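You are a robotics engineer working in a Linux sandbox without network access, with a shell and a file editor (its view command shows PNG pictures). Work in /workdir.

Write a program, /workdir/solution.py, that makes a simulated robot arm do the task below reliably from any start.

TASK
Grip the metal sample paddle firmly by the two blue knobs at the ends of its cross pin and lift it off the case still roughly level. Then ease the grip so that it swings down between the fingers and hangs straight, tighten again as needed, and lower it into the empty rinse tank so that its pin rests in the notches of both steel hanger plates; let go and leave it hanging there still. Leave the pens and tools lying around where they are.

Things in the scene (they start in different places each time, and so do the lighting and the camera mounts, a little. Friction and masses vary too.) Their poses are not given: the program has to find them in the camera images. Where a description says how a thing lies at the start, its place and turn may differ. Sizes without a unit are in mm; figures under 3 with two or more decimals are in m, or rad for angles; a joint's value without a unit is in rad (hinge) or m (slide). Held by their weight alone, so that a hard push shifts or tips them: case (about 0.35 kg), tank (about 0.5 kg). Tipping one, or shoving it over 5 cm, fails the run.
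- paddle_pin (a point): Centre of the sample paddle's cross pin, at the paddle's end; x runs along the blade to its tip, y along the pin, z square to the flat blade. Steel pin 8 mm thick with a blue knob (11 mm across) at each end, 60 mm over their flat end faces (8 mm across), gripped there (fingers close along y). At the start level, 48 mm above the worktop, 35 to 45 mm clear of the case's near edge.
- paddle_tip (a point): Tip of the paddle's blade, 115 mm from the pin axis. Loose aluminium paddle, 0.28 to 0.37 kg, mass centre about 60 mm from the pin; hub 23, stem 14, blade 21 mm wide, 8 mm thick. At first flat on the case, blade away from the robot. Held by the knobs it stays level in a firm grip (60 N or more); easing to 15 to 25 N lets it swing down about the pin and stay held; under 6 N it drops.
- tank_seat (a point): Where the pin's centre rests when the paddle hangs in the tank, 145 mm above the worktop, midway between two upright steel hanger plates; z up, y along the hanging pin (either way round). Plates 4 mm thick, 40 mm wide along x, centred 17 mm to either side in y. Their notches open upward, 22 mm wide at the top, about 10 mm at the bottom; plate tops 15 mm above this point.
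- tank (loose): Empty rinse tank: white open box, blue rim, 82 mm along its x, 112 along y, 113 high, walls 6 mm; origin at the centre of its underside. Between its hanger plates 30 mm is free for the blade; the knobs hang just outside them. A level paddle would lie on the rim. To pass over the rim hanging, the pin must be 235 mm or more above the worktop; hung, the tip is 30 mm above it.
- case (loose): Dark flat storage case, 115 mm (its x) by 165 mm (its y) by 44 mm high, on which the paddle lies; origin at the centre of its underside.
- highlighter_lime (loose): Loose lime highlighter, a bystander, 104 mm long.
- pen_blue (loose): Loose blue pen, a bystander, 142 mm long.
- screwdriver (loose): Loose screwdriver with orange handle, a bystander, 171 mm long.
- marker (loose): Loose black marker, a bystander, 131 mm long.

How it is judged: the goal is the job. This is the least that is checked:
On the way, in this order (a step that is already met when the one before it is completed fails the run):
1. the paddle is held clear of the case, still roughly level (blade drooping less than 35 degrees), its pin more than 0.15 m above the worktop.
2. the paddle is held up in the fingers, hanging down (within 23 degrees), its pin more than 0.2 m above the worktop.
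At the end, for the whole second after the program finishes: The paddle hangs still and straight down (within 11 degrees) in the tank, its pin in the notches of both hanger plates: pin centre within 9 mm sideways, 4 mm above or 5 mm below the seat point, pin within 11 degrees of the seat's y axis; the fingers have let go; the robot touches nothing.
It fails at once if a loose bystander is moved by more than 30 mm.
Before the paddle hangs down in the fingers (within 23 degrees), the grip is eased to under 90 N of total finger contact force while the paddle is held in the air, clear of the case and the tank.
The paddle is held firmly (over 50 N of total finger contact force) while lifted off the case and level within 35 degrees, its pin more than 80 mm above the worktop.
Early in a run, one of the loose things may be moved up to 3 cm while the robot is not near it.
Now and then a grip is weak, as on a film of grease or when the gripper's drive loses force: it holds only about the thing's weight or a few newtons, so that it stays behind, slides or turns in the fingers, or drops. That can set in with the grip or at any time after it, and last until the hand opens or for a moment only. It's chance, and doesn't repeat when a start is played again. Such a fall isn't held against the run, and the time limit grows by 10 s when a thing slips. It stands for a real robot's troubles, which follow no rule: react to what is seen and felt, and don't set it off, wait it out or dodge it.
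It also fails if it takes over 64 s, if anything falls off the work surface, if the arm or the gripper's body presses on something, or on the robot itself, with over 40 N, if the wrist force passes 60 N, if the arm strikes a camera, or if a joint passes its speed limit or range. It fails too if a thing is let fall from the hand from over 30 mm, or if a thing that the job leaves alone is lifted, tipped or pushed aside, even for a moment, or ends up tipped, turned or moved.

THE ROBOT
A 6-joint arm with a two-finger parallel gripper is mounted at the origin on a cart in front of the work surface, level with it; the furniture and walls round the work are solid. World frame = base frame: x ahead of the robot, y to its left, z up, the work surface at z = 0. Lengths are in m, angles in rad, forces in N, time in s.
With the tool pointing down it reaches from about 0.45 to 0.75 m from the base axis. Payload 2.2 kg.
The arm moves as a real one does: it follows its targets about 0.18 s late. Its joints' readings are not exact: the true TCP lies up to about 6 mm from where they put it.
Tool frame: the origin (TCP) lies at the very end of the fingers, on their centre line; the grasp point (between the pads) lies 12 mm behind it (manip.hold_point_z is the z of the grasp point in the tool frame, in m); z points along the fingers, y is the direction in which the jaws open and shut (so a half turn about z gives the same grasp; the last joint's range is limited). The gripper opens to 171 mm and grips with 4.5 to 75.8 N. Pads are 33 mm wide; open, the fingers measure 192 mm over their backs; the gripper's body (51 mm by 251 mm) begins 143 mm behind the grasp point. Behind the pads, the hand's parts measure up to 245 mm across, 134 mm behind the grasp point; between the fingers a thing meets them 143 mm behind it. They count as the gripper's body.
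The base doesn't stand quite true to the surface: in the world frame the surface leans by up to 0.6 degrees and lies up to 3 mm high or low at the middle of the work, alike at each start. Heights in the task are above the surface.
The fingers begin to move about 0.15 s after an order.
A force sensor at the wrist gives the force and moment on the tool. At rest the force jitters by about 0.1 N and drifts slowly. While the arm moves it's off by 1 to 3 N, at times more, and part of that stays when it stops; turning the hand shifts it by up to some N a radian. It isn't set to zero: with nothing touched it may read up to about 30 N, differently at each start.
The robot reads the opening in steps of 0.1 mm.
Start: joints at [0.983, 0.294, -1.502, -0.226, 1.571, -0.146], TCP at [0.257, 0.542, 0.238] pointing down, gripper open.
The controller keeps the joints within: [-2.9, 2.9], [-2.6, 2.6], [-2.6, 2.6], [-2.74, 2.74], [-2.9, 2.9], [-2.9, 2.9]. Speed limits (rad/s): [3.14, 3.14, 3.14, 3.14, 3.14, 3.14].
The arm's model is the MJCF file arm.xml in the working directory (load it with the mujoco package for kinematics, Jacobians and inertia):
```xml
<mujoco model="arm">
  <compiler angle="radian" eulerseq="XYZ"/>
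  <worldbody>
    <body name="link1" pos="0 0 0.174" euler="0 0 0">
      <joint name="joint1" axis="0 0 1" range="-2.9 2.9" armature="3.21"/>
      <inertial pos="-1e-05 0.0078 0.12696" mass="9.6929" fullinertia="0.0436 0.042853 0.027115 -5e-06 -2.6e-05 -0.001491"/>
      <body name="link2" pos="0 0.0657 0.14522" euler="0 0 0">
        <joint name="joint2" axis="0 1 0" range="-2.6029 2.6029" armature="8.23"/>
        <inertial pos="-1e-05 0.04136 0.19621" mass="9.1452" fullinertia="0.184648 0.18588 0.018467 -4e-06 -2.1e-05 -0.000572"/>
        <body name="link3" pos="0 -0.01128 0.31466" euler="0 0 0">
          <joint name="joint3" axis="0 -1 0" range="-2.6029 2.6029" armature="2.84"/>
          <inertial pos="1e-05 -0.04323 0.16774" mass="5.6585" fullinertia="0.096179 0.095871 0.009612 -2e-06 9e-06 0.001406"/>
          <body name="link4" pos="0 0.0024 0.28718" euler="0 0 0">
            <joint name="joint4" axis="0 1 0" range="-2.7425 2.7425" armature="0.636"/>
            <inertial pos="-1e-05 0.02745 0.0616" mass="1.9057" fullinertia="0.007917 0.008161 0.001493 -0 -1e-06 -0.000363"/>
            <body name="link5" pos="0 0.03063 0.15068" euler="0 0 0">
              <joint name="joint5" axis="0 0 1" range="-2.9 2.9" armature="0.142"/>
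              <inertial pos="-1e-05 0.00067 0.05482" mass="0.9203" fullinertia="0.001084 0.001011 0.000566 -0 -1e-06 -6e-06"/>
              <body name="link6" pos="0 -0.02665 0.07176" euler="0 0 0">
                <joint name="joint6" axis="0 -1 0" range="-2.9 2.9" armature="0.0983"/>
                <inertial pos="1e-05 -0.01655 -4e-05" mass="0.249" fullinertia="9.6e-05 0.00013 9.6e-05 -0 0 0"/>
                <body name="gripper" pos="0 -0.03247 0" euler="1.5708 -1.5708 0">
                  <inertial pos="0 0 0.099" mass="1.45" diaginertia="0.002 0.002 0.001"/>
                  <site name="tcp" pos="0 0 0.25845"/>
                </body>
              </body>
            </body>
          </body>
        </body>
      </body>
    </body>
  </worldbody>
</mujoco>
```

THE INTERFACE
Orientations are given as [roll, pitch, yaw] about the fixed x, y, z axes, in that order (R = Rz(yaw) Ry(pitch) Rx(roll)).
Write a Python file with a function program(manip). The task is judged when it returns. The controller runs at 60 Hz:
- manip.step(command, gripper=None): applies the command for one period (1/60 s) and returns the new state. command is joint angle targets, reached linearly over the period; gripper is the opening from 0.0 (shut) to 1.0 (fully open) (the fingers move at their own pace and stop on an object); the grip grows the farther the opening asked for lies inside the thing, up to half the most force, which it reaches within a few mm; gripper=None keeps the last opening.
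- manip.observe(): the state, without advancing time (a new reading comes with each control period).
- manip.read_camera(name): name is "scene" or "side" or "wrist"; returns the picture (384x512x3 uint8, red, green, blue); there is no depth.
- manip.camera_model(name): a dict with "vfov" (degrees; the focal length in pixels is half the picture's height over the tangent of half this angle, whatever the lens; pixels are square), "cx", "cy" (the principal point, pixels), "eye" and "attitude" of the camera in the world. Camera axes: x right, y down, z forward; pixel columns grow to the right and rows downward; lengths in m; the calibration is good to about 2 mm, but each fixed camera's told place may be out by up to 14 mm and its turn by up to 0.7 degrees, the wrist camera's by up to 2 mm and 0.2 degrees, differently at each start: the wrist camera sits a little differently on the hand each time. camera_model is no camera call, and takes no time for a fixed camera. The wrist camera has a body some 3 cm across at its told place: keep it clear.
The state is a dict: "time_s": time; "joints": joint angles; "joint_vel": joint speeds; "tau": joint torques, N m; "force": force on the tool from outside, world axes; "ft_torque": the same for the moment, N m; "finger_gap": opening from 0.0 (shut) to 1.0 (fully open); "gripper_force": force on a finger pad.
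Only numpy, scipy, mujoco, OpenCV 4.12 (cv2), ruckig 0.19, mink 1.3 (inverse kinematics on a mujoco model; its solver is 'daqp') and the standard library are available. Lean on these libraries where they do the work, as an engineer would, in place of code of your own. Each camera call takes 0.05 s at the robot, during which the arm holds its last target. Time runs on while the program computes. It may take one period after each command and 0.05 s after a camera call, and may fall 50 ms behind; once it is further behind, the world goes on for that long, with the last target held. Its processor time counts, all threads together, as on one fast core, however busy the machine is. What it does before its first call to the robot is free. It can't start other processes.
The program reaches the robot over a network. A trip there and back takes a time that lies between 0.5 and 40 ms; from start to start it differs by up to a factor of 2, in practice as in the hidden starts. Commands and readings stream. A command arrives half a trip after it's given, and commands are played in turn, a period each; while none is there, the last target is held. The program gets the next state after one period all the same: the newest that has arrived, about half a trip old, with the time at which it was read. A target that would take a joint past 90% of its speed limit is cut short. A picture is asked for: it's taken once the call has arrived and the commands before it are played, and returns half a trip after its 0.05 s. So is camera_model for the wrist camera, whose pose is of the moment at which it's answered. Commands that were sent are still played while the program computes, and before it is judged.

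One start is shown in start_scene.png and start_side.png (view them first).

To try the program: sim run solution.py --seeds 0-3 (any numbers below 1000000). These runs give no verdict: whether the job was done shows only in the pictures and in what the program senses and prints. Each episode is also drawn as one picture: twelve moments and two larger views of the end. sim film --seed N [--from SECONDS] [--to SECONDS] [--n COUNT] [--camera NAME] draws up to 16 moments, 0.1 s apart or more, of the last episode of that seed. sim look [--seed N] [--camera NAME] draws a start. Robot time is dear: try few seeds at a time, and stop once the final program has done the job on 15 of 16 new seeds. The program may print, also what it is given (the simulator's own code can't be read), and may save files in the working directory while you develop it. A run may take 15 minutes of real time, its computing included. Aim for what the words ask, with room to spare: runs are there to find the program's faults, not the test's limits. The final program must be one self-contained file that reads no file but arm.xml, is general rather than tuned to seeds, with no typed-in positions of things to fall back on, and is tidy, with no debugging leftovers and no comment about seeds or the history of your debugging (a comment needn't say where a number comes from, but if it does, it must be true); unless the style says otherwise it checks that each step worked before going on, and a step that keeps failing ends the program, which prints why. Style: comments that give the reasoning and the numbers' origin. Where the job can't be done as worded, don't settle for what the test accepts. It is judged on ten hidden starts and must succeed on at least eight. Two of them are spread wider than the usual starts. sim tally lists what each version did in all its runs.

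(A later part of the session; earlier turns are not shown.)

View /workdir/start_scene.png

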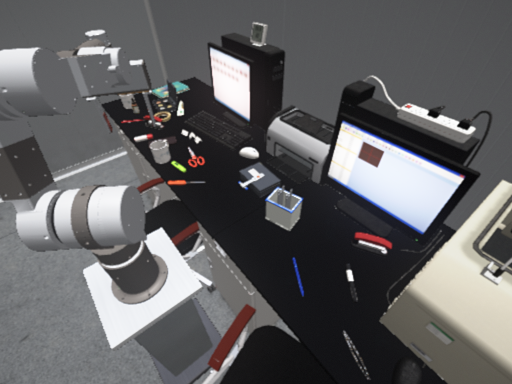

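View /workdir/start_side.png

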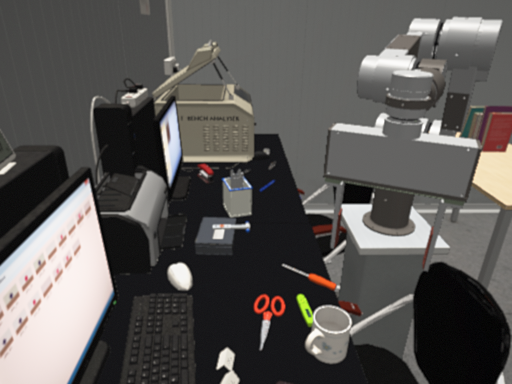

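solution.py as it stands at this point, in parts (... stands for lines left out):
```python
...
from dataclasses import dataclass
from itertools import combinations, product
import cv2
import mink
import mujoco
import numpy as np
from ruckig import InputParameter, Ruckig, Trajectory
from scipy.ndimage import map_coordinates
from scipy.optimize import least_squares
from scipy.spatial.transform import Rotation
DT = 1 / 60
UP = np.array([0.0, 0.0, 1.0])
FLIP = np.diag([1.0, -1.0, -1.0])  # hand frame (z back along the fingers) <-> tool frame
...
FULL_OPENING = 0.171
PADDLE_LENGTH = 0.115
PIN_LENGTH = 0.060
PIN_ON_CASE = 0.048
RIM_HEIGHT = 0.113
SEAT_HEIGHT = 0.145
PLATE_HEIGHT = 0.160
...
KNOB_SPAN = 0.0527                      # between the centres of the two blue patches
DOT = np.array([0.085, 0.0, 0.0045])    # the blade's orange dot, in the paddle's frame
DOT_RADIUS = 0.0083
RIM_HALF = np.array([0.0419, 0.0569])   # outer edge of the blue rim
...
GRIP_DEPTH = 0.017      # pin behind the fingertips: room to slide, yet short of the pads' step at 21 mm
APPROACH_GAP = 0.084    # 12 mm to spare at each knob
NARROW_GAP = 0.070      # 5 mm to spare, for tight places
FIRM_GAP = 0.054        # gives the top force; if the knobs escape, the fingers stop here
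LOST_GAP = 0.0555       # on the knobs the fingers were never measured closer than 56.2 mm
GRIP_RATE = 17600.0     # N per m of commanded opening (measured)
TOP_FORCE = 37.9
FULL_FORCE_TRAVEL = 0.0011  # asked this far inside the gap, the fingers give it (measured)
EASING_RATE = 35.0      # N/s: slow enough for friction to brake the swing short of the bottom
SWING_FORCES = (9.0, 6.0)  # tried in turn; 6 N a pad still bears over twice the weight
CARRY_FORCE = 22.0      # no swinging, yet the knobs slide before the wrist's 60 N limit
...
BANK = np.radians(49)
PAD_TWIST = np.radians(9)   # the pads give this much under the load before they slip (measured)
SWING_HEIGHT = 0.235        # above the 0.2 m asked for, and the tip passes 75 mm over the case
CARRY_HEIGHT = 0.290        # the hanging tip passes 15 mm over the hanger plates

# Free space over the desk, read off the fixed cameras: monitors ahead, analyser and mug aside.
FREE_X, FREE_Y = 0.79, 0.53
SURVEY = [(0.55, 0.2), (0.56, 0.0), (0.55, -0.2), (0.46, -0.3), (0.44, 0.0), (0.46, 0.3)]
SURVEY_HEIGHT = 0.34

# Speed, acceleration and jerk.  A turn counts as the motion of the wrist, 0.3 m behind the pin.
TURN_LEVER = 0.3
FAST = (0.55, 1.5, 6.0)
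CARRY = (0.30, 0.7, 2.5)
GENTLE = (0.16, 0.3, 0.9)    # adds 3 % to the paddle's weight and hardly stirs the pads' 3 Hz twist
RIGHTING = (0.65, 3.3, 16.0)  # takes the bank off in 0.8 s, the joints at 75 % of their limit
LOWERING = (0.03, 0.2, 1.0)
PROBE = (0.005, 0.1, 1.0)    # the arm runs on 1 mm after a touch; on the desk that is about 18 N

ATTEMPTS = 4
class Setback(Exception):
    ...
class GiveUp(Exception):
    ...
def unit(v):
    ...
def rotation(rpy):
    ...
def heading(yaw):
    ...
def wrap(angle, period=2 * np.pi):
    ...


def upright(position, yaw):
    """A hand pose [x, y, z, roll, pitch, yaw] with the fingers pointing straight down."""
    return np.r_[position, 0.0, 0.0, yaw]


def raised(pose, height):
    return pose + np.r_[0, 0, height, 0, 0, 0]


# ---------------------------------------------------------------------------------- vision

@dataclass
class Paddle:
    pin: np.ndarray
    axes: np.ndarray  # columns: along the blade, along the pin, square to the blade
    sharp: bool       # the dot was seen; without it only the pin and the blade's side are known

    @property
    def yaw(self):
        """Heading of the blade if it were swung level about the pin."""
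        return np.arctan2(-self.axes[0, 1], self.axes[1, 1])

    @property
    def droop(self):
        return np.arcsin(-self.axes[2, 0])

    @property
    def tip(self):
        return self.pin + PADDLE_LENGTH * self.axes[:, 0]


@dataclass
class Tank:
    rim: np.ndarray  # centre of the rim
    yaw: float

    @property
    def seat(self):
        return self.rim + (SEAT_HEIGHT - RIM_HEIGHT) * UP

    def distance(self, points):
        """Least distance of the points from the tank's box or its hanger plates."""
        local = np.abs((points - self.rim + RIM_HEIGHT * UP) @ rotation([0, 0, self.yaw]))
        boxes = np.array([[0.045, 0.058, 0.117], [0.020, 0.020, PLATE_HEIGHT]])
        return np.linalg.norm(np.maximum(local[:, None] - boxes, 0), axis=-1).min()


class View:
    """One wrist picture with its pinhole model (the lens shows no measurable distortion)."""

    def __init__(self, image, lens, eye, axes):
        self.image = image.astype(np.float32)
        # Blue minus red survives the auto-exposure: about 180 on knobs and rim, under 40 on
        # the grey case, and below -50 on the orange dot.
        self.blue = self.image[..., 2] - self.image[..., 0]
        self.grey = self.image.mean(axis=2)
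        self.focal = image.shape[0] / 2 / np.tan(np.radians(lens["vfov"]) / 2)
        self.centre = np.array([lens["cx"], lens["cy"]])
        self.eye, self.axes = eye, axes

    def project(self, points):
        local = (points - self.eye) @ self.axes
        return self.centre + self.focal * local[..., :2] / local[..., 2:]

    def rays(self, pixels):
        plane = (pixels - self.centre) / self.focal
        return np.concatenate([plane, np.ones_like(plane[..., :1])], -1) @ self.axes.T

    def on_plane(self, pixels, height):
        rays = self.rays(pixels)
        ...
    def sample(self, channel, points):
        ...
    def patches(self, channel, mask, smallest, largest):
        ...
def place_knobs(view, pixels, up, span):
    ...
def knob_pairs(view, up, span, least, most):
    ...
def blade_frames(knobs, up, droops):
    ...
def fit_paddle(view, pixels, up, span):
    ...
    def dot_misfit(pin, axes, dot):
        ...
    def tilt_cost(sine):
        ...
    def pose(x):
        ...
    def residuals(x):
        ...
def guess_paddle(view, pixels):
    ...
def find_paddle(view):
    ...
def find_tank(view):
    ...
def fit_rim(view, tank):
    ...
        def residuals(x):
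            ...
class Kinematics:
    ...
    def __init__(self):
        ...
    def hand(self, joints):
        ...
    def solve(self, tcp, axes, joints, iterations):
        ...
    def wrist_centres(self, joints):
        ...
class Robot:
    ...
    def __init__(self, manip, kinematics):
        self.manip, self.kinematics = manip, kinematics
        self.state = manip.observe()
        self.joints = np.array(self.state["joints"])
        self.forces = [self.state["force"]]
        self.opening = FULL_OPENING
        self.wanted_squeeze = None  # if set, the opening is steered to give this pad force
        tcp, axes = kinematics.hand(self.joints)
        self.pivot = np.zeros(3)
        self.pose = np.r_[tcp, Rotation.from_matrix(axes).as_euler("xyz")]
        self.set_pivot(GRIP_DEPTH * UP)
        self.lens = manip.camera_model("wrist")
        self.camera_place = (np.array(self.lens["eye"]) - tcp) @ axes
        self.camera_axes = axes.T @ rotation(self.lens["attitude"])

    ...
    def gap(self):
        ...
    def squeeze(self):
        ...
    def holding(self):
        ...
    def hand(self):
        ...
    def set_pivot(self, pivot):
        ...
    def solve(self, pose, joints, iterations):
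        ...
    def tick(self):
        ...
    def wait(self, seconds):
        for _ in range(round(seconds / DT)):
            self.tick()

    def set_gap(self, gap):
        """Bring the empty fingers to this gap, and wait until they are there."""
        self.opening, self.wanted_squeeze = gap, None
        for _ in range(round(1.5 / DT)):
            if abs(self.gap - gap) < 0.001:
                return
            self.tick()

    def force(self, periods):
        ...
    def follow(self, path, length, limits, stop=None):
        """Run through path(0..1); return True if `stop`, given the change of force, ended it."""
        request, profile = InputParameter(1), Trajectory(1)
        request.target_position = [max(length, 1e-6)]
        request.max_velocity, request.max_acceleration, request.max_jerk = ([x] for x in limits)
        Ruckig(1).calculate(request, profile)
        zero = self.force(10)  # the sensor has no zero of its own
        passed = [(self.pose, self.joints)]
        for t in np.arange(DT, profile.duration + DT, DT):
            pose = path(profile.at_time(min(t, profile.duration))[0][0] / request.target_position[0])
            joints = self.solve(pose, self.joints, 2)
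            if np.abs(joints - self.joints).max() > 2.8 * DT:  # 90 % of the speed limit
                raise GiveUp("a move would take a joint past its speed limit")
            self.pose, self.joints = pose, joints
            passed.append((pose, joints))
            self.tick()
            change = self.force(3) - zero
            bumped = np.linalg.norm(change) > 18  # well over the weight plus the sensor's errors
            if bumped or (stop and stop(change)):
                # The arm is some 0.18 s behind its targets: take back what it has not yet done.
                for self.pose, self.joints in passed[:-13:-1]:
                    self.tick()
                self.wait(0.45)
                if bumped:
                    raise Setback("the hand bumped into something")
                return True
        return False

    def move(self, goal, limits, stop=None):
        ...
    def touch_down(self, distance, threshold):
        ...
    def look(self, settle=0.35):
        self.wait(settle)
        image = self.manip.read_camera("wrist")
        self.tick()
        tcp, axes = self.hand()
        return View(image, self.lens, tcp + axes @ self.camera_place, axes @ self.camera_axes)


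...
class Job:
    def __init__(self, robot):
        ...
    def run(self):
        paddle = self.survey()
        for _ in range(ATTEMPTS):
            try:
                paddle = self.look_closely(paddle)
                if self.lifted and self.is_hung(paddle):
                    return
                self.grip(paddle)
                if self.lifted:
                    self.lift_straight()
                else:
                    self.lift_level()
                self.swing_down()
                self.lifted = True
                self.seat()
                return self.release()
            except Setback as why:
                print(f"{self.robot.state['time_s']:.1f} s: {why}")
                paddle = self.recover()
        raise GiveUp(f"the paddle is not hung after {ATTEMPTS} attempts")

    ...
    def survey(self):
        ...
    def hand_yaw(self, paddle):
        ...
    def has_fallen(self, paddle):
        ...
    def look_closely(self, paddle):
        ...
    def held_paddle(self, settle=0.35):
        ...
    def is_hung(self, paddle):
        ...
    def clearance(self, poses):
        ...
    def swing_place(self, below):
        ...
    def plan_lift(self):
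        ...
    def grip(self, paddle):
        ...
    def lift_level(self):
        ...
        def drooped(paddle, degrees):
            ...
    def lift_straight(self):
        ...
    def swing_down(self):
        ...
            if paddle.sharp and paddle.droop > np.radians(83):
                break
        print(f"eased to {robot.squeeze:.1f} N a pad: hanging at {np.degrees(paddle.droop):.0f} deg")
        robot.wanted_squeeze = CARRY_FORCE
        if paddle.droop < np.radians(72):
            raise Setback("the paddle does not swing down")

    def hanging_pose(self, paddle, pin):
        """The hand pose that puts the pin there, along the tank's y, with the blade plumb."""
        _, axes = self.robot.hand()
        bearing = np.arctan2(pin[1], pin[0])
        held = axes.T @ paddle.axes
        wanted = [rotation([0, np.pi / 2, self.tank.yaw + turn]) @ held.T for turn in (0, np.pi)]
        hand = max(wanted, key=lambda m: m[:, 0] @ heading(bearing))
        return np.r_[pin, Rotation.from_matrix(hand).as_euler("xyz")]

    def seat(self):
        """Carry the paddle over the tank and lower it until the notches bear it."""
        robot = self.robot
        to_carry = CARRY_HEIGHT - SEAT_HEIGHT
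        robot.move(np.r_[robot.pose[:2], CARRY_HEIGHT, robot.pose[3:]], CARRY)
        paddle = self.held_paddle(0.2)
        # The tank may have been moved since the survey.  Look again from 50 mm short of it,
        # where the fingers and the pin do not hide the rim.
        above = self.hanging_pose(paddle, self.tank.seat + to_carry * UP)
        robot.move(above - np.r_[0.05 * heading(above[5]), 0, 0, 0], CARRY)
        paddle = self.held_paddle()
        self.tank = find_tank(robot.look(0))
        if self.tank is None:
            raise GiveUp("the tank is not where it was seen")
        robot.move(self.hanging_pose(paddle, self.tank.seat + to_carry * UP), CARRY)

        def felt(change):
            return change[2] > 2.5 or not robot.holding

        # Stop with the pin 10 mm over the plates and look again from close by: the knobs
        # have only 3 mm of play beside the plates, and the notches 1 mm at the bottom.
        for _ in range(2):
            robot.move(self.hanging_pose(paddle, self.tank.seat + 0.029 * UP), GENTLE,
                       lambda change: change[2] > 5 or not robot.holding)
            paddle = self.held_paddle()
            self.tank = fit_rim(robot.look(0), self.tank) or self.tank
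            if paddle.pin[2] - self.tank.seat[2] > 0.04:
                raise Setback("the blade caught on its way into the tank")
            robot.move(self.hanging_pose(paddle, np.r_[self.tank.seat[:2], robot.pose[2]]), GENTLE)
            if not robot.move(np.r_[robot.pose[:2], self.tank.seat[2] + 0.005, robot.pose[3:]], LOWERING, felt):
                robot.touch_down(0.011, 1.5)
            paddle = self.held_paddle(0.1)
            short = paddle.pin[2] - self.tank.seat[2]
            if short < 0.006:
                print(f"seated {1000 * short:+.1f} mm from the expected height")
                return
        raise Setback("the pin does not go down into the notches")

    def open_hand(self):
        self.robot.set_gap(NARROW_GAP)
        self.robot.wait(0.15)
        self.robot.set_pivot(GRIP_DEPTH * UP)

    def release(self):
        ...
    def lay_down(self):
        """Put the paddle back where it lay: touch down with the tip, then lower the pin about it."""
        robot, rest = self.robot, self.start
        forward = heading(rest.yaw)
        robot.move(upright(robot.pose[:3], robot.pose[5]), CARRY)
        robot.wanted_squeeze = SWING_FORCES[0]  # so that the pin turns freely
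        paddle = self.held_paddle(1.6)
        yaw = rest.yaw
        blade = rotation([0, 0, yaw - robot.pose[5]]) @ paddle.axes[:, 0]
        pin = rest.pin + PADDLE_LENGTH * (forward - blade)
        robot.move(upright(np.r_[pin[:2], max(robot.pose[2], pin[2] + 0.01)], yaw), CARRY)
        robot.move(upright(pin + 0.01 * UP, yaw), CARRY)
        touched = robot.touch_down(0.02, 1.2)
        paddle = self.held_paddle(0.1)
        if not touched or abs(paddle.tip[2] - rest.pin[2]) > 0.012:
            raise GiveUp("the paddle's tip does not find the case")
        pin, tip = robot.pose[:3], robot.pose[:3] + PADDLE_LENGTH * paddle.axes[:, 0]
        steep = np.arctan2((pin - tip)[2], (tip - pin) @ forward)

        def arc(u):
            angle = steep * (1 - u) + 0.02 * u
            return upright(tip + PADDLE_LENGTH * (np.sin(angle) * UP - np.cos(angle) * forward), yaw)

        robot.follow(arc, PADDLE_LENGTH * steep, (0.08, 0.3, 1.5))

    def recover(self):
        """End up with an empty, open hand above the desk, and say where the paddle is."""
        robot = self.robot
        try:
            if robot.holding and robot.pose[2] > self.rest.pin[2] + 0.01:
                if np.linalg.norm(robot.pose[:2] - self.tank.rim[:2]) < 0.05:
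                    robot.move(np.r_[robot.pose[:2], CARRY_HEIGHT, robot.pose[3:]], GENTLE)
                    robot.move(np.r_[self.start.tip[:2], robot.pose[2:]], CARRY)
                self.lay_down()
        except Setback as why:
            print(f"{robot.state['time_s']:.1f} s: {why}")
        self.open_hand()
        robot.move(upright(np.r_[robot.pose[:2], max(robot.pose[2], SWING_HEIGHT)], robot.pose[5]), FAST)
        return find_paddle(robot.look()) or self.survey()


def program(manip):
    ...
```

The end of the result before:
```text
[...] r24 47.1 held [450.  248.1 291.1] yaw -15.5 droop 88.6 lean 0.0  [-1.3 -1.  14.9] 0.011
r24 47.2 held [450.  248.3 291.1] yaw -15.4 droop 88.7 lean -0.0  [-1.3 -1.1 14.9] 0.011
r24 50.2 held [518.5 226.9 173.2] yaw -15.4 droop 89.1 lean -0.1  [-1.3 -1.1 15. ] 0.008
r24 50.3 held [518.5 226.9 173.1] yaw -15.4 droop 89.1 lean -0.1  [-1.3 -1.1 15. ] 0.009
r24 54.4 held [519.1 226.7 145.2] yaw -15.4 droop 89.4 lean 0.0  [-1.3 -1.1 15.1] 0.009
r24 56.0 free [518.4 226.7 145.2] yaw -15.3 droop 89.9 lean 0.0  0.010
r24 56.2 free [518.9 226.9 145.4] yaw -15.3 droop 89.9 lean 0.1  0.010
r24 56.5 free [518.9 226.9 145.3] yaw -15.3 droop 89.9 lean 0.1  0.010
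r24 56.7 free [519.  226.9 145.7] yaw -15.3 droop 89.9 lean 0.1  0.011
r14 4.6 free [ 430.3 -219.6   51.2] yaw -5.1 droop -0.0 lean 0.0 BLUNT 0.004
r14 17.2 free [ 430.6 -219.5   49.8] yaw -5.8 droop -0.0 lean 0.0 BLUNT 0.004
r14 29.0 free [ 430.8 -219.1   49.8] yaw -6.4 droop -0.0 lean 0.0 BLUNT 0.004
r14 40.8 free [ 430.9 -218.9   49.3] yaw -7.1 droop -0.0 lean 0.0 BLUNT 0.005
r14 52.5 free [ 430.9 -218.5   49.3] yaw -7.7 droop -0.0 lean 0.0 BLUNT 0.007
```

```bash
cd /workdir; python - <<'E'
s=open('solution.py').read()
def rep(a,b):
    global s
    assert s.count(a)>=1,a
    s=s.replace(a,b)
def between(a,b,new):
    global s
    i=s.index(a); j=s.index(b,i); s=s[:i]+new+s[j:]
between("        request, profile = InputParameter(1)","            self.tick()\n            change",'''        length = max(length, 1e-6)
        samples = [self.joints]
        for u in np.linspace(0, 1, 13)[1:]:
            samples.append(self.solve(path(u), samples[-1], 3))
        gearing = 12 * np.abs(np.diff(samples, axis=0)).max() / length  # of the fastest joint, rad per m
        request, profile = InputParameter(1), Trajectory(1)
        request.target_position = [length]
        request.max_velocity = [min(limits[0], JOINT_SPEED / max(gearing, 1e-6))]
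        request.max_acceleration, request.max_jerk = [limits[1]], [limits[2]]
        Ruckig(1).calculate(request, profile)
        zero = self.force(10)  # the sensor has no zero of its own
        passed = [(self.pose, self.joints)]
        for t in np.arange(DT, profile.duration + DT, DT):
            self.pose = path(profile.at_time(min(t, profile.duration))[0][0] / length)
            self.joints = self.solve(self.pose, self.joints, 2)
            passed.append((self.pose, self.joints))
''')
rep("TURN_LEVER = 0.3\n","TURN_LEVER = 0.3\nJOINT_SPEED = 2.5  # rad/s, 80 % of the limit\n")
rep("        return View(image, self.lens, tcp + axes @ self.camera_place, axes @ self.camera_axes)","        self.view = View(image, self.lens, tcp + axes @ self.camera_place, axes @ self.camera_axes)\n        return self.view")
rep("        self.lens = manip.camera_model","        self.view = None  # the last picture\n        self.lens = manip.camera_model")
between("    def seat(self):","    def open_hand(",'''    def seat(self):
        """Carry the paddle over the tank and lower it into the notches; False if it is stopped short."""
        robot = self.robot
        robot.move(at_height(robot.pose, CARRY_HEIGHT), CARRY)
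        paddle = self.held_paddle(0.2)
        # The tank may have been moved since the survey.  Look again from 50 mm short of it,
        # where the fingers and the pin do not hide the rim.
        above = self.hanging_pose(paddle, CARRY_HEIGHT)
        robot.move(above - np.r_[0.05 * heading(above[5]), 0, 0, 0], CARRY)
        paddle = self.held_paddle()
        self.tank = find_tank(robot.view)
        if self.tank is None:
            raise GiveUp("the tank is not where it was seen")
        robot.move(self.hanging_pose(paddle, CARRY_HEIGHT), CARRY)

        # Stop with the pin 10 mm over the plates and look again from close by: the knobs have
        # only 3 mm of play beside the plates, and the pin 1 mm at the bottom of the notches.
        near = self.tank.seat[2] + 0.029
        caught = robot.move(at_height(robot.pose, near), GENTLE, lambda change: change[2] > 6 or not robot.holding)
        paddle = self.held_paddle()
        if caught:
            return False
        self.tank = fit_rim(robot.view, self.tank) or self.tank
        robot.move(self.hanging_pose(paddle, near), GENTLE)
        # The pin's height is good to about 2 mm, so the last stretch is done by feel.
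        if not robot.move(at_height(robot.pose, self.tank.seat[2] + 0.004), LOWERING,
                          lambda change: change[2] > 2.5 or not robot.holding):
            robot.touch_down(0.01, 1.5)
        short = self.held_paddle(0.1).pin[2] - self.tank.seat[2]
        print(f"lowered to {1000 * short:+.1f} mm from the seat")
        return short < 0.006

''')
between("    def hanging_pose(","    def seat(",'''    def hanging_pose(self, paddle, height):
        """The hand pose that puts the pin this high over the seat, along its y, with the blade plumb."""
        _, axes = self.robot.hand()
        held = axes.T @ paddle.axes
        both_ways = [rotation([0, np.pi / 2, self.tank.yaw + turn]) @ held.T for turn in (0, np.pi)]
        hand = max(both_ways, key=lambda way: way[:2, 0] @ self.tank.rim[:2])  # camera outward
        return np.r_[self.tank.rim[:2], height, Rotation.from_matrix(hand).as_euler("xyz")]

''')
rep("                self.seat()\n","                if not (self.seat() or self.seat()):\n                    raise Setback(\"the pin does not go down into the notches\")\n")
rep("def raised(","def at_height(pose, height):\n    return np.r_[pose[:2], height, pose[3:]]\n\n\ndef raised(")
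between("                if np.linalg.norm(robot.pose[:2] - self.tank.rim[:2]) < 0.05:","                self.lay_down()","")
rep("        robot.move(upright(robot.pose[:3], robot.pose[5]), CARRY)\n","""        if np.linalg.norm(robot.pose[:2] - self.tank.rim[:2]) < 0.15 or self.has_fallen(self.rest):
            robot.move(at_height(robot.pose, CARRY_HEIGHT), CARRY)  # the tank may be in the way
        robot.move(upright(robot.pose[:3], robot.pose[5]), CARRY)
""")
open('solution.py','w').write(s)
E
cat solution.py
```

```text
"""Lift the sample paddle by its knobs, let it swing down, and hang it in the rinse tank.

All measuring is done with the wrist camera.  It sees the paddle, the tank and the pads
alike, so most of the error of its mount and of the joint readings cancels.

The gripper cannot hold every paddle flat.  At its top force (37.9 N a pad) the knobs were
measured to slip at about 0.17 N m, and a flat paddle needs 0.165 to 0.22 N m (0.28 to 0.37 kg
at 60 mm): lifted straight up, the heavy ones droop 45 to 50 degrees.  So the hand is banked
about the blade's long axis while it lifts.  The blade then stays level along its length and
only cos(bank) of the weight turns the pin, but its flat face leans by the bank angle.
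"""
from dataclasses import dataclass
from itertools import combinations, product

import cv2
import mink
import mujoco
import numpy as np
from ruckig import InputParameter, Ruckig, Trajectory
from scipy.ndimage import map_coordinates
from scipy.optimize import least_squares
from scipy.spatial.transform import Rotation

DT = 1 / 60
UP = np.array([0.0, 0.0, 1.0])
FLIP = np.diag([1.0, -1.0, -1.0])  # hand frame (z back along the fingers) <-> tool frame

# Sizes given in the task.
FULL_OPENING = 0.171
PADDLE_LENGTH = 0.115
PIN_LENGTH = 0.060
PIN_ON_CASE = 0.048
RIM_HEIGHT = 0.113
SEAT_HEIGHT = 0.145
PLATE_HEIGHT = 0.160

# Sizes measured in wrist pictures.
KNOB_SPAN = 0.0527                      # between the centres of the two blue patches
DOT = np.array([0.085, 0.0, 0.0045])    # the blade's orange dot, in the paddle's frame
DOT_RADIUS = 0.0083
RIM_HALF = np.array([0.0419, 0.0569])   # outer edge of the blue rim

# The grip.  Forces are per pad.
GRIP_DEPTH = 0.017      # pin behind the fingertips: room to slide, yet short of the pads' step at 21 mm
APPROACH_GAP = 0.084    # 12 mm to spare at each knob
NARROW_GAP = 0.070      # 5 mm to spare, for tight places
FIRM_GAP = 0.054        # gives the top force; if the knobs escape, the fingers stop here
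LOST_GAP = 0.0555       # on the knobs the fingers were never measured closer than 56.2 mm
GRIP_RATE = 17600.0     # N per m of commanded opening (measured)
TOP_FORCE = 37.9
FULL_FORCE_TRAVEL = 0.0011  # asked this far inside the gap, the fingers give it (measured)
EASING_RATE = 35.0      # N/s: slow enough for friction to brake the swing short of the bottom
SWING_FORCES = (9.0, 6.0)  # tried in turn; 6 N a pad still bears over twice the weight
CARRY_FORCE = 22.0      # no swinging, yet the knobs slide before the wrist's 60 N limit

# The lift.  cos(49 deg) = 0.66 of the flat load; the worst paddle measured slipped near 0.75.
BANK = np.radians(49)
PAD_TWIST = np.radians(9)   # the pads give this much under the load before they slip (measured)
SWING_HEIGHT = 0.235        # above the 0.2 m asked for, and the tip passes 75 mm over the case
CARRY_HEIGHT = 0.290        # the hanging tip passes 15 mm over the hanger plates

# Free space over the desk, read off the fixed cameras: monitors ahead, analyser and mug aside.
FREE_X, FREE_Y = 0.79, 0.53
SURVEY = [(0.55, 0.2), (0.56, 0.0), (0.55, -0.2), (0.46, -0.3), (0.44, 0.0), (0.46, 0.3)]
SURVEY_HEIGHT = 0.34

# Speed, acceleration and jerk.  A turn counts as the motion of the wrist, 0.3 m behind the pin.
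TURN_LEVER = 0.3
FAST = (0.55, 1.5, 6.0)
CARRY = (0.30, 0.7, 2.5)
GENTLE = (0.16, 0.3, 0.9)    # adds 3 % to the paddle's weight and hardly stirs the pads' 3 Hz twist
RIGHTING = (0.65, 3.3, 16.0)  # takes the bank off in 0.8 s, the joints at 75 % of their limit
LOWERING = (0.03, 0.2, 1.0)
PROBE = (0.005, 0.1, 1.0)    # the arm runs on 1 mm after a touch; on the desk that is about 18 N

ATTEMPTS = 4


class Setback(Exception):
    """A step did not work; the job can be taken up again from the grip."""


class GiveUp(Exception):
    """The job cannot go on."""


def unit(v):
    return v / np.linalg.norm(v, axis=-1, keepdims=True)


def rotation(rpy):
    return Rotation.from_euler("xyz", rpy).as_matrix()


def heading(yaw):
    return np.array([np.cos(yaw), np.sin(yaw), 0.0])


def wrap(angle, period=2 * np.pi):
    return (angle + period / 2) % period - period / 2


def upright(position, yaw):
    """A hand pose [x, y, z, roll, pitch, yaw] with the fingers pointing straight down."""
    return np.r_[position, 0.0, 0.0, yaw]


def raised(pose, height):
    return pose + np.r_[0, 0, height, 0, 0, 0]


# ---------------------------------------------------------------------------------- vision

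@dataclass
class Paddle:
    pin: np.ndarray
    axes: np.ndarray  # columns: along the blade, along the pin, square to the blade
    sharp: bool       # the dot was seen; without it only the pin and the blade's side are known

    @property
    def yaw(self):
        """Heading of the blade if it were swung level about the pin."""
        return np.arctan2(-self.axes[0, 1], self.axes[1, 1])

    @property
    def droop(self):
        return np.arcsin(-self.axes[2, 0])

    @property
    def tip(self):
        return self.pin + PADDLE_LENGTH * self.axes[:, 0]


@dataclass
class Tank:
    rim: np.ndarray  # centre of the rim
    yaw: float

    @property
    def seat(self):
        return self.rim + (SEAT_HEIGHT - RIM_HEIGHT) * UP

    def distance(self, points):
        """Least distance of the points from the tank's box or its hanger plates."""
        local = np.abs((points - self.rim + RIM_HEIGHT * UP) @ rotation([0, 0, self.yaw]))
        boxes = np.array([[0.045, 0.058, 0.117], [0.020, 0.020, PLATE_HEIGHT]])
        return np.linalg.norm(np.maximum(local[:, None] - boxes, 0), axis=-1).min()


class View:
    """One wrist picture with its pinhole model (the lens shows no measurable distortion)."""

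    def __init__(self, image, lens, eye, axes):
        self.image = image.astype(np.float32)
        # Blue minus red survives the auto-exposure: about 180 on knobs and rim, under 40 on
        # the grey case, and below -50 on the orange dot.
        self.blue = self.image[..., 2] - self.image[..., 0]
        self.grey = self.image.mean(axis=2)
        self.focal = image.shape[0] / 2 / np.tan(np.radians(lens["vfov"]) / 2)
        self.centre = np.array([lens["cx"], lens["cy"]])
        self.eye, self.axes = eye, axes

    def project(self, points):
        local = (points - self.eye) @ self.axes
        return self.centre + self.focal * local[..., :2] / local[..., 2:]

    def rays(self, pixels):
        plane = (pixels - self.centre) / self.focal
        return np.concatenate([plane, np.ones_like(plane[..., :1])], -1) @ self.axes.T

    def on_plane(self, pixels, height):
        rays = self.rays(pixels)
        return self.eye + rays * (height - self.eye[2]) / rays[..., 2:]

    def sample(self, channel, points):
        pixels = self.project(points)
        return map_coordinates(channel, [pixels[..., 1], pixels[..., 0]], order=1)

    def patches(self, channel, mask, smallest, largest):
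        """Centres and areas of the mask's patches, edge pixels counted by their coverage."""
        _, labels, stats, _ = cv2.connectedComponentsWithStats(mask.astype(np.uint8))
        found = []
        for label, (x, y, w, h, area) in enumerate(stats):
            if label and smallest <= area <= largest and max(w, h) ** 2 < 20 * area:
                box = np.s_[max(y - 2, 0):y + h + 2, max(x - 2, 0):x + w + 2]
                own = labels[box] == label
                cover = np.clip((channel[box] / np.median(channel[box][own]) - 0.15) / 0.6, 0, 1)
                cover *= cv2.dilate(own.astype(np.uint8), np.ones((3, 3), np.uint8))
                rows, columns = np.mgrid[box[0].start:box[0].start + own.shape[0],
                                         box[1].start:box[1].start + own.shape[1]]
                found.append((np.array([(cover * columns).sum(), (cover * rows).sum()]) / cover.sum(),
                              cover.sum()))
        return found


def place_knobs(view, pixels, up, span):
    """Where two knobs are, given their distance apart and a pin that is square to `up`."""
    rays = view.rays(pixels)
    rays /= -(rays @ up)[:, None]
    return view.eye + rays * span / np.linalg.norm(rays[0] - rays[1])


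def knob_pairs(view, up, span, least, most):
    """Pixels of pairs of blue patches that look like the knobs.

    At any range a knob's patch covers about 0.026 of the span squared; `least` and `most` bound that.
    """
    for first, second in combinations(view.patches(view.blue, view.blue > 70, 15, 500), 2):
        pixels = np.array([first[0], second[0]])
        shares = np.array([first[1], second[1]]) / np.sum((first[0] - second[0]) ** 2)
        if least < shares.min() and shares.max() < most:
            knobs = place_knobs(view, pixels, up, span)
            between = knobs[0] + np.linspace(0.15, 0.85, 9)[:, None] * (knobs[1] - knobs[0])
            if np.median(view.sample(view.grey, between)) > 70:  # bright steel joins them
                yield pixels


def blade_frames(knobs, up, droops):
    """Paddle axes for each droop in degrees, first to one side of the pin and then to the other."""
    y = unit(knobs[0] - knobs[1])
    turns = Rotation.from_euler("y", np.array(droops)[:, None], degrees=True).as_matrix()
    return np.concatenate([np.column_stack([np.cross(way, up), way, up]) @ turns for way in (y, -y)])


def fit_paddle(view, pixels, up, span):
    """The paddle's whole pose from the knobs and the orange dot; None if no dot fits them."""
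    def dot_misfit(pin, axes, dot):
        """Pixel error of the dot's place and of its size; the size tells up from down."""
        centre = pin + axes @ DOT
        sight = view.eye - centre
        facing = np.maximum(np.sum(axes[..., 2] * sight, axis=-1), 1e-6)
        size = view.focal * DOT_RADIUS * np.sqrt(np.pi * facing / np.abs(sight @ view.axes[:, 2]) ** 3)
        return np.concatenate([view.project(centre) - dot[0], 0.7 * (size - np.sqrt(dot[1]))[..., None]], -1)

    def tilt_cost(sine):
        """A weak pull of the pin to square: 4 degrees weigh about a pixel, 30 degrees under three."""
        return np.arcsinh(sine / np.radians(4))

    red, green, blue = view.image.transpose(2, 0, 1)
    orange = (view.blue < -25) & (green - blue > 0.33 * (red - green))  # 0.4 up on the dot, 0.25 on the pads
    knobs = place_knobs(view, pixels, up, span)
    across = np.cross(unit(knobs[0] - knobs[1]), up)
    reach = 2.5 * np.linalg.norm(pixels[0] - pixels[1])
    dots = [dot for dot in view.patches(-view.blue, orange, 10, 2500)
            if np.linalg.norm(dot[0] - pixels.mean(axis=0)) < reach]
    least, best = 5.0, None  # the worst misfit accepted, in pixels
    for tilt in np.radians(np.arange(-36, 37, 3)):  # after a slip or a fall the pin is seldom square
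        tilted = Rotation.from_rotvec(tilt * across).apply(up)
        knobs = place_knobs(view, pixels, tilted, span)
        frames = blade_frames(knobs, tilted, range(-50, 110, 2))
        for dot in dots:
            misfit = np.hypot(np.linalg.norm(dot_misfit(knobs.mean(axis=0), frames, dot), axis=-1),
                              tilt_cost(np.sin(tilt)))
            if misfit.min() < least:
                least, best = misfit.min(), (knobs, frames[misfit.argmin()], dot)
    if best is None:
        return None
    knobs, axes, dot = best
    ends = np.sign((knobs - knobs.mean(axis=0)) @ axes[:, 1])[:, None] * span / 2

    def pose(x):
        return knobs.mean(axis=0) + x[:3] / 1000, Rotation.from_rotvec(x[3:], degrees=True).as_matrix() @ axes

    def residuals(x):
        pin, turned = pose(x)
        return np.r_[(view.project(pin + ends * turned[:, 1]) - pixels).ravel(),
                     dot_misfit(pin, turned, dot), tilt_cost(turned[:, 1] @ up)]

    pin, turned = pose(least_squares(residuals, np.zeros(6), method="lm").x)
    stem = view.sample(view.grey, pin + np.linspace(0.015, 0.065, 8)[:, None] * turned[:, 0])
    return Paddle(pin, turned, True) if np.median(stem) > 50 else None  # metal must lead to the dot


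def guess_paddle(view, pixels):
    """A paddle whose dot is face down or lost in glare: the stem shows on which side the blade is."""
    knobs = place_knobs(view, pixels, UP, KNOB_SPAN)
    pin, frames = knobs.mean(axis=0), blade_frames(knobs, UP, [0])
    contrasts = []
    for axes in frames:
        stem = pin + np.linspace(0.013, 0.03, 6)[:, None] * axes[:, 0]
        left, middle, right = (view.sample(view.grey, stem + y * axes[:, 1]) for y in (0.012, 0, -0.012))
        contrasts.append(np.median(middle - np.minimum(left, right)))
    return Paddle(pin, frames[np.argmax(contrasts)], False) if max(contrasts) > 20 else None


def find_paddle(view):
    """The paddle lying on the desk or on the case, or hanging in the tank."""
    fits = [fit_paddle(view, pixels, UP, KNOB_SPAN) or guess_paddle(view, pixels)
            for pixels in knob_pairs(view, UP, KNOB_SPAN, 0.017, 0.045)]
    return max((paddle for paddle in fits if paddle and -0.06 < paddle.pin[2] < 0.19),
               key=lambda paddle: paddle.sharp, default=None)


def find_tank(view):
    """Match the rim's rectangle to the blue in the picture, laid flat at the rim's height."""
    cell = 0.003
    grid = np.stack(np.meshgrid(view.eye[0] + np.arange(-0.36, 0.2, cell),
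                                view.eye[1] + np.arange(-0.36, 0.36, cell), indexing="ij"), -1)
    mask = cv2.dilate((view.blue > 55).astype(np.float32), np.ones((3, 3), np.uint8))
    flat = view.sample(mask, np.dstack([grid, np.full(grid.shape[:2], RIM_HEIGHT)]))
    corners = (RIM_HALF - 0.002) * np.array([[1, 1], [1, -1], [-1, -1], [-1, 1]]) / cell
    half = 25
    best = (0.62, None)  # more than two whole sides must show
    for yaw in np.radians(np.arange(-90, 90, 4)):
        outline = np.zeros((2 * half + 1,) * 2, np.float32)
        turned = corners @ rotation([0, 0, yaw])[:2, :2].T + half
        cv2.polylines(outline, [np.round(turned[:, ::-1]).astype(np.int32)], True, 1.0)
        scores = cv2.matchTemplate(flat, outline / outline.sum(), cv2.TM_CCORR)
        row, column = np.unravel_index(scores.argmax(), scores.shape)
        if scores[row, column] > best[0]:
            best = (scores[row, column], Tank(np.r_[grid[row + half, column + half], RIM_HEIGHT], yaw))
    return best[1] and fit_rim(view, best[1])


def fit_rim(view, tank):
    """Refine the tank's pose on the outer edge of the rim; its size gives the height."""
    offsets = np.arange(-0.009, 0.009, 0.0002)
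    for _ in range(2):
        axes = rotation([0, 0, tank.yaw])
        edges, normals = [], []
        for axis, sign in ((0, 1), (0, -1), (1, 1), (1, -1)):
            reach = RIM_HALF[1 - axis] - 0.01  # keep off the lugs at the corners
            for along in np.linspace(-reach, reach, 24):
                line = (tank.rim + along * axes[:, 1 - axis]
                        + (RIM_HALF[axis] + offsets)[:, None] * sign * axes[:, axis])
                blue = view.sample(view.blue, line)
                peak, outside = blue.argmax(), blue[-5:].mean()
< truncated lines 328-596 >
...de out in the fingers")
        paddle = fit_paddle(view, self.knob_pixels, up, span)
        if paddle is None or abs(paddle.axes[:, 1] @ axes[:, 1]) < np.cos(np.radians(20)):
            # The dot is turned away, as it is when the blade has swung a little past plumb.
            knobs = place_knobs(view, self.knob_pixels, up, span)
            along = (knobs[0] - knobs[1]) * np.sign((knobs[0] - knobs[1]) @ axes[:, 1])
            paddle = Paddle(knobs.mean(axis=0), rotation([0, np.pi / 2, np.arctan2(-along[0], along[1])]), False)
        robot.set_pivot((paddle.pin - tcp) @ axes)
        return paddle

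    def is_hung(self, paddle):
        offset = paddle.pin - self.tank.seat
        return (np.linalg.norm(offset[:2]) < 0.006 and abs(offset[2]) < 0.006
                and (paddle.droop > np.radians(82) or not paddle.sharp)
                and abs(wrap(paddle.yaw - self.tank.yaw, np.pi)) < np.radians(8))

    # -- planning

    def clearance(self, poses):
        """Least room, in m, that the hand and the wrist have in any of these poses."""
        robot = self.robot
        # The gripper's body and the fingers' backs (from the task's sizes), and the camera.
        back = robot.opening / 2 + 0.011
        outline = np.array([*product((-0.026, 0.026), np.linspace(-0.126, 0.126, 9), (0.145, 0.19, 0.24)),
                            *product((-0.017, 0, 0.017), (-back, back), (0, 0.05, 0.1)),
                            robot.camera_place + [0.025, 0, -0.02]])
        joints, room = robot.joints, np.inf
        for pose in poses:
            joints = robot.solve(pose, joints, 5)
            tcp, axes = robot.kinematics.hand(joints)
            hand = tcp + outline @ axes.T
            wrist = robot.kinematics.wrist_centres(joints)  # housings of about 60 mm radius
            room = min(room,
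                       self.tank.distance(hand), self.tank.distance(wrist) - 0.06,
                       FREE_X - max(hand[:, 0].max(), wrist[:, 0].max() + 0.06),
                       FREE_Y - max(np.abs(hand[:, 1]).max(), np.abs(wrist[:, 1]).max() + 0.06),
                       # The elbow must neither fold onto the arm nor come near its straight
                       # position, where it would have to turn very fast; 1 rad counts as 0.3 m.
                       TURN_LEVER * min(joints[2] + 2.59, -0.45 - joints[2], 2.2 - abs(joints[3])))
        return room

    def swing_place(self, below):
        """Where to swing above a point: low, in case the paddle falls, unless the tank is near."""
        near = np.linalg.norm(below[:2] - self.tank.rim[:2]) < PADDLE_LENGTH + 0.03
        return np.r_[below[:2], CARRY_HEIGHT if near else SWING_HEIGHT]

    def plan_lift(self):
        """Key poses of the banked lift, to the side and with the turn that leave the most room."""
        pin, yaw = self.robot.pose[:3], self.robot.pose[5]
        way = np.sign(np.cos(self.rest.yaw - yaw))  # -1 if the blade points away from the camera
        bearing = np.arctan2(pin[1], pin[0])
        tip = pin + way * PADDLE_LENGTH * heading(yaw)
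        plans = []
        for turn, side in product((0.0, 0.4), (1, -1)):
            # The pin rises 50 mm about the tip, which still rests on the case: that gives the
            # gripper's body room to bank.  The hand pitches after the blade (26 degrees), less
            # the pads' twist.  25 mm higher the tip is clear.
            turned = yaw + turn * (bearing - yaw)
            propped, clear = (np.r_[tip - way * np.sqrt(PADDLE_LENGTH ** 2 - rise ** 2) * heading(turned) + rise * UP,
                                    side * np.radians(bank), way * np.radians(pitch), turned]
                              for rise, bank, pitch in ((0.05, 40, 15), (0.075, 45, 13)))
            # At mid reach and facing outward, it is mostly the wrist that takes the bank off.
            top = np.r_[self.swing_place(0.56 * heading(0.8 * bearing)), side * BANK,
                        -way * PAD_TWIST * np.cos(BANK), yaw + 0.8 * (bearing - yaw)]
            room = self.clearance([propped, clear, (clear + top) / 2, top, top * [1, 1, 1, 0, 1, 1]])
            plans.append((room, propped, clear, top))
            if side < 0 and max(plan[0] for plan in plans) > 0.04:
                break
        room, *poses = max(plans, key=lambda plan: plan[0])
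        if room < 0:
            raise GiveUp("there is no room to bank the hand")
        return poses

    # -- the steps

    def grip(self, paddle):
        robot = self.robot
        self.rest, self.knob_pixels = paddle, None
        fallen = self.has_fallen(paddle)
        robot.set_gap(NARROW_GAP if fallen else APPROACH_GAP)
        # Close to the base or the tank the hand has to lean.  The pads' low corner then meets
        # the desk first, so the knobs are taken nearer to that corner.
        for lean in np.radians([0, 10, -10, 20, -20, 30, -30]):
            offset = 0.008 * np.sign(lean) * heading(self.hand_yaw(paddle))
            goal = np.r_[paddle.pin - offset, 0, lean, self.hand_yaw(paddle)]
            above = raised(goal, robot.pose[2] - goal[2])
            if self.clearance([goal, (goal + above) / 2, above]) > 0.002:
                break
        else:
            raise GiveUp("the paddle lies where the hand cannot get at it")
        if fallen:
            # The fingertips may meet the desk or the case beside the knobs.
            robot.move(above, CARRY)
            robot.move(raised(goal, GRIP_DEPTH + 0.001), CARRY)
            if robot.touch_down(GRIP_DEPTH + 0.001, 2.0):
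                robot.move(raised(robot.pose, 0.0005), GENTLE)
        else:
            robot.move(goal, CARRY)  # over the case's edge there is only air below the knobs
        robot.wait(0.1)
        robot.opening = FIRM_GAP
        self.gripped = self.held_paddle(0.65)
        if robot.squeeze < 0.8 * TOP_FORCE:
            raise Setback(f"the grip is weak ({robot.squeeze:.0f} N)")

    def lift_level(self):
        """Lift the paddle banked, its blade level, checking low down and at the top that it holds."""
        robot = self.robot

        def drooped(paddle, degrees):
            return self.gripped.sharp and paddle.droop > np.radians(degrees)  # dot down, there is no telling

        propped, clear, top = self.plan_lift()
        grasp, pivot = robot.pose, robot.pivot
        robot.move(propped, GENTLE)
        robot.move(clear, GENTLE)
        try:
            # In a weak grip the tip is still on the case, drooping 37 degrees instead of about 20.
            paddle = self.held_paddle(0.25)
            if drooped(paddle, 32) or np.linalg.norm(robot.pivot - pivot) > 0.008:
                raise Setback("the paddle slides or turns in the fingers")
        except Setback:
            robot.set_pivot(pivot)
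            robot.move(propped, CARRY)
            robot.move(raised(grasp, 0.002), CARRY)
            self.open_hand()
            raise
        robot.move(top, GENTLE)
        paddle = self.held_paddle()
        if drooped(paddle, 28):
            raise Setback(f"the blade has drooped {np.degrees(paddle.droop):.0f} degrees in the lift")
        print(f"lifted: pin at {paddle.pin[2]:.3f} m, blade drooping {np.degrees(paddle.droop):.0f} deg")
        if drooped(paddle, 4):
            robot.move(robot.pose - [0, 0, 0, 0, np.sign(propped[4]) * paddle.droop, 0], GENTLE)

    def lift_straight(self):
        """Pick a fallen paddle up again; it has only to hang now."""
        robot = self.robot
        robot.move(upright(self.swing_place(robot.pose), robot.pose[5]), CARRY)

    def swing_down(self):
        """Take the bank off and ease the grip until the paddle hangs, then tighten again."""
        robot = self.robot
        # Upright, even the top force lets a heavy paddle turn.  So the bank comes off briskly,
        # and the easing is timed to set in 0.6 s later, as the hand nears upright.
        robot.opening = robot.gap - FULL_FORCE_TRAVEL - 0.6 * EASING_RATE / GRIP_RATE
        robot.wanted_squeeze = SWING_FORCES[0]
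        robot.move(robot.pose * [1, 1, 1, 0, 1, 1], RIGHTING)
        for force in SWING_FORCES:
            robot.wanted_squeeze = force
            for _ in range(round(3 / DT)):
                if robot.squeeze < force + 1:
                    break
                robot.tick()
            paddle = self.held_paddle(0.3)
            if not paddle.sharp:  # swung past plumb: bring the camera round to the dot
                robot.move(robot.pose + [0, 0, 0, 0, np.radians(7), 0], CARRY)
                paddle = self.held_paddle()
            if paddle.sharp and paddle.droop > np.radians(83):
                break
        print(f"eased to {robot.squeeze:.1f} N a pad: hanging at {np.degrees(paddle.droop):.0f} deg")
        robot.wanted_squeeze = CARRY_FORCE
        if paddle.droop < np.radians(72):
            raise Setback("the paddle does not swing down")

    def hanging_pose(self, paddle, pin):
        """The hand pose that puts the pin there, along the tank's y, with the blade plumb."""
        _, axes = self.robot.hand()
        bearing = np.arctan2(pin[1], pin[0])
        held = axes.T @ paddle.axes
        wanted = [rotation([0, np.pi / 2, self.tank.yaw + turn]) @ held.T for turn in (0, np.pi)]
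        hand = max(wanted, key=lambda m: m[:, 0] @ heading(bearing))
        return np.r_[pin, Rotation.from_matrix(hand).as_euler("xyz")]

    def seat(self):
        """Carry the paddle over the tank and lower it until the notches bear it."""
        robot = self.robot
        to_carry = CARRY_HEIGHT - SEAT_HEIGHT
        robot.move(np.r_[robot.pose[:2], CARRY_HEIGHT, robot.pose[3:]], CARRY)
        paddle = self.held_paddle(0.2)
        # The tank may have been moved since the survey.  Look again from 50 mm short of it,
        # where the fingers and the pin do not hide the rim.
        above = self.hanging_pose(paddle, self.tank.seat + to_carry * UP)
        robot.move(above - np.r_[0.05 * heading(above[5]), 0, 0, 0], CARRY)
        paddle = self.held_paddle()
        self.tank = find_tank(robot.look(0))
        if self.tank is None:
            raise GiveUp("the tank is not where it was seen")
        robot.move(self.hanging_pose(paddle, self.tank.seat + to_carry * UP), CARRY)

        def felt(change):
            return change[2] > 2.5 or not robot.holding

        # Stop with the pin 10 mm over the plates and look again from close by: the knobs
        # have only 3 mm of play beside the plates, and the notches 1 mm at the bottom.
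        for _ in range(2):
            robot.move(self.hanging_pose(paddle, self.tank.seat + 0.029 * UP), GENTLE,
                       lambda change: change[2] > 5 or not robot.holding)
            paddle = self.held_paddle()
            self.tank = fit_rim(robot.look(0), self.tank) or self.tank
            if paddle.pin[2] - self.tank.seat[2] > 0.04:
                raise Setback("the blade caught on its way into the tank")
            robot.move(self.hanging_pose(paddle, np.r_[self.tank.seat[:2], robot.pose[2]]), GENTLE)
            if not robot.move(np.r_[robot.pose[:2], self.tank.seat[2] + 0.005, robot.pose[3:]], LOWERING, felt):
                robot.touch_down(0.011, 1.5)
            paddle = self.held_paddle(0.1)
            short = paddle.pin[2] - self.tank.seat[2]
            if short < 0.006:
                print(f"seated {1000 * short:+.1f} mm from the expected height")
                return
        raise Setback("the pin does not go down into the notches")

    def open_hand(self):
        self.robot.set_gap(NARROW_GAP)
        self.robot.wait(0.15)
        self.robot.set_pivot(GRIP_DEPTH * UP)

    def release(self):
        """Let go, draw back, and watch until the paddle hangs still in the notches."""
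        robot = self.robot
        self.open_hand()
        robot.move(raised(robot.pose, 0.06), CARRY)
        robot.opening = APPROACH_GAP + 0.04
        tips = []
        for _ in range(20):
            view = robot.look(0.12)
            self.tank = fit_rim(view, self.tank) or self.tank
            paddle = find_paddle(view)
            tips = tips + [paddle.tip if paddle.sharp else paddle.pin] if paddle and self.is_hung(paddle) else []
            if len(tips) >= 4 and np.ptp(np.array(tips)[-4:, :2], axis=0).max() < 0.0015:
                offset = 1000 * (paddle.pin - self.tank.seat)
                print(f"hung: pin {np.round(offset, 1)} mm from the seat, blade at "
                      f"{np.degrees(paddle.droop):.0f} deg")
                return
        raise Setback("the paddle does not hang still in the notches")

    # -- after a setback

    def lay_down(self):
        """Put the paddle back where it lay: touch down with the tip, then lower the pin about it."""
        robot, rest = self.robot, self.start
        forward = heading(rest.yaw)
        robot.move(upright(robot.pose[:3], robot.pose[5]), CARRY)
        robot.wanted_squeeze = SWING_FORCES[0]  # so that the pin turns freely
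        paddle = self.held_paddle(1.6)
        yaw = rest.yaw
        blade = rotation([0, 0, yaw - robot.pose[5]]) @ paddle.axes[:, 0]
        pin = rest.pin + PADDLE_LENGTH * (forward - blade)
        robot.move(upright(np.r_[pin[:2], max(robot.pose[2], pin[2] + 0.01)], yaw), CARRY)
        robot.move(upright(pin + 0.01 * UP, yaw), CARRY)
        touched = robot.touch_down(0.02, 1.2)
        paddle = self.held_paddle(0.1)
        if not touched or abs(paddle.tip[2] - rest.pin[2]) > 0.012:
            raise GiveUp("the paddle's tip does not find the case")
        pin, tip = robot.pose[:3], robot.pose[:3] + PADDLE_LENGTH * paddle.axes[:, 0]
        steep = np.arctan2((pin - tip)[2], (tip - pin) @ forward)

        def arc(u):
            angle = steep * (1 - u) + 0.02 * u
            return upright(tip + PADDLE_LENGTH * (np.sin(angle) * UP - np.cos(angle) * forward), yaw)

        robot.follow(arc, PADDLE_LENGTH * steep, (0.08, 0.3, 1.5))

    def recover(self):
        """End up with an empty, open hand above the desk, and say where the paddle is."""
        robot = self.robot
        try:
            if robot.holding and robot.pose[2] > self.rest.pin[2] + 0.01:
                if np.linalg.norm(robot.pose[:2] - self.tank.rim[:2]) < 0.05:
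                    robot.move(np.r_[robot.pose[:2], CARRY_HEIGHT, robot.pose[3:]], GENTLE)
                    robot.move(np.r_[self.start.tip[:2], robot.pose[2:]], CARRY)
                self.lay_down()
        except Setback as why:
            print(f"{robot.state['time_s']:.1f} s: {why}")
        self.open_hand()
        robot.move(upright(np.r_[robot.pose[:2], max(robot.pose[2], SWING_HEIGHT)], robot.pose[5]), FAST)
        return find_paddle(robot.look()) or self.survey()


def program(manip):
    kinematics = Kinematics()
    try:
        Job(Robot(manip, kinematics)).run()
    except (GiveUp, Setback) as why:
        print(f"stopped: {why}")
Traceback (most recent call last):
  File "<stdin>", line 62, in <module>
  File "<stdin>", line 8, in between
ValueError: substring not found
```

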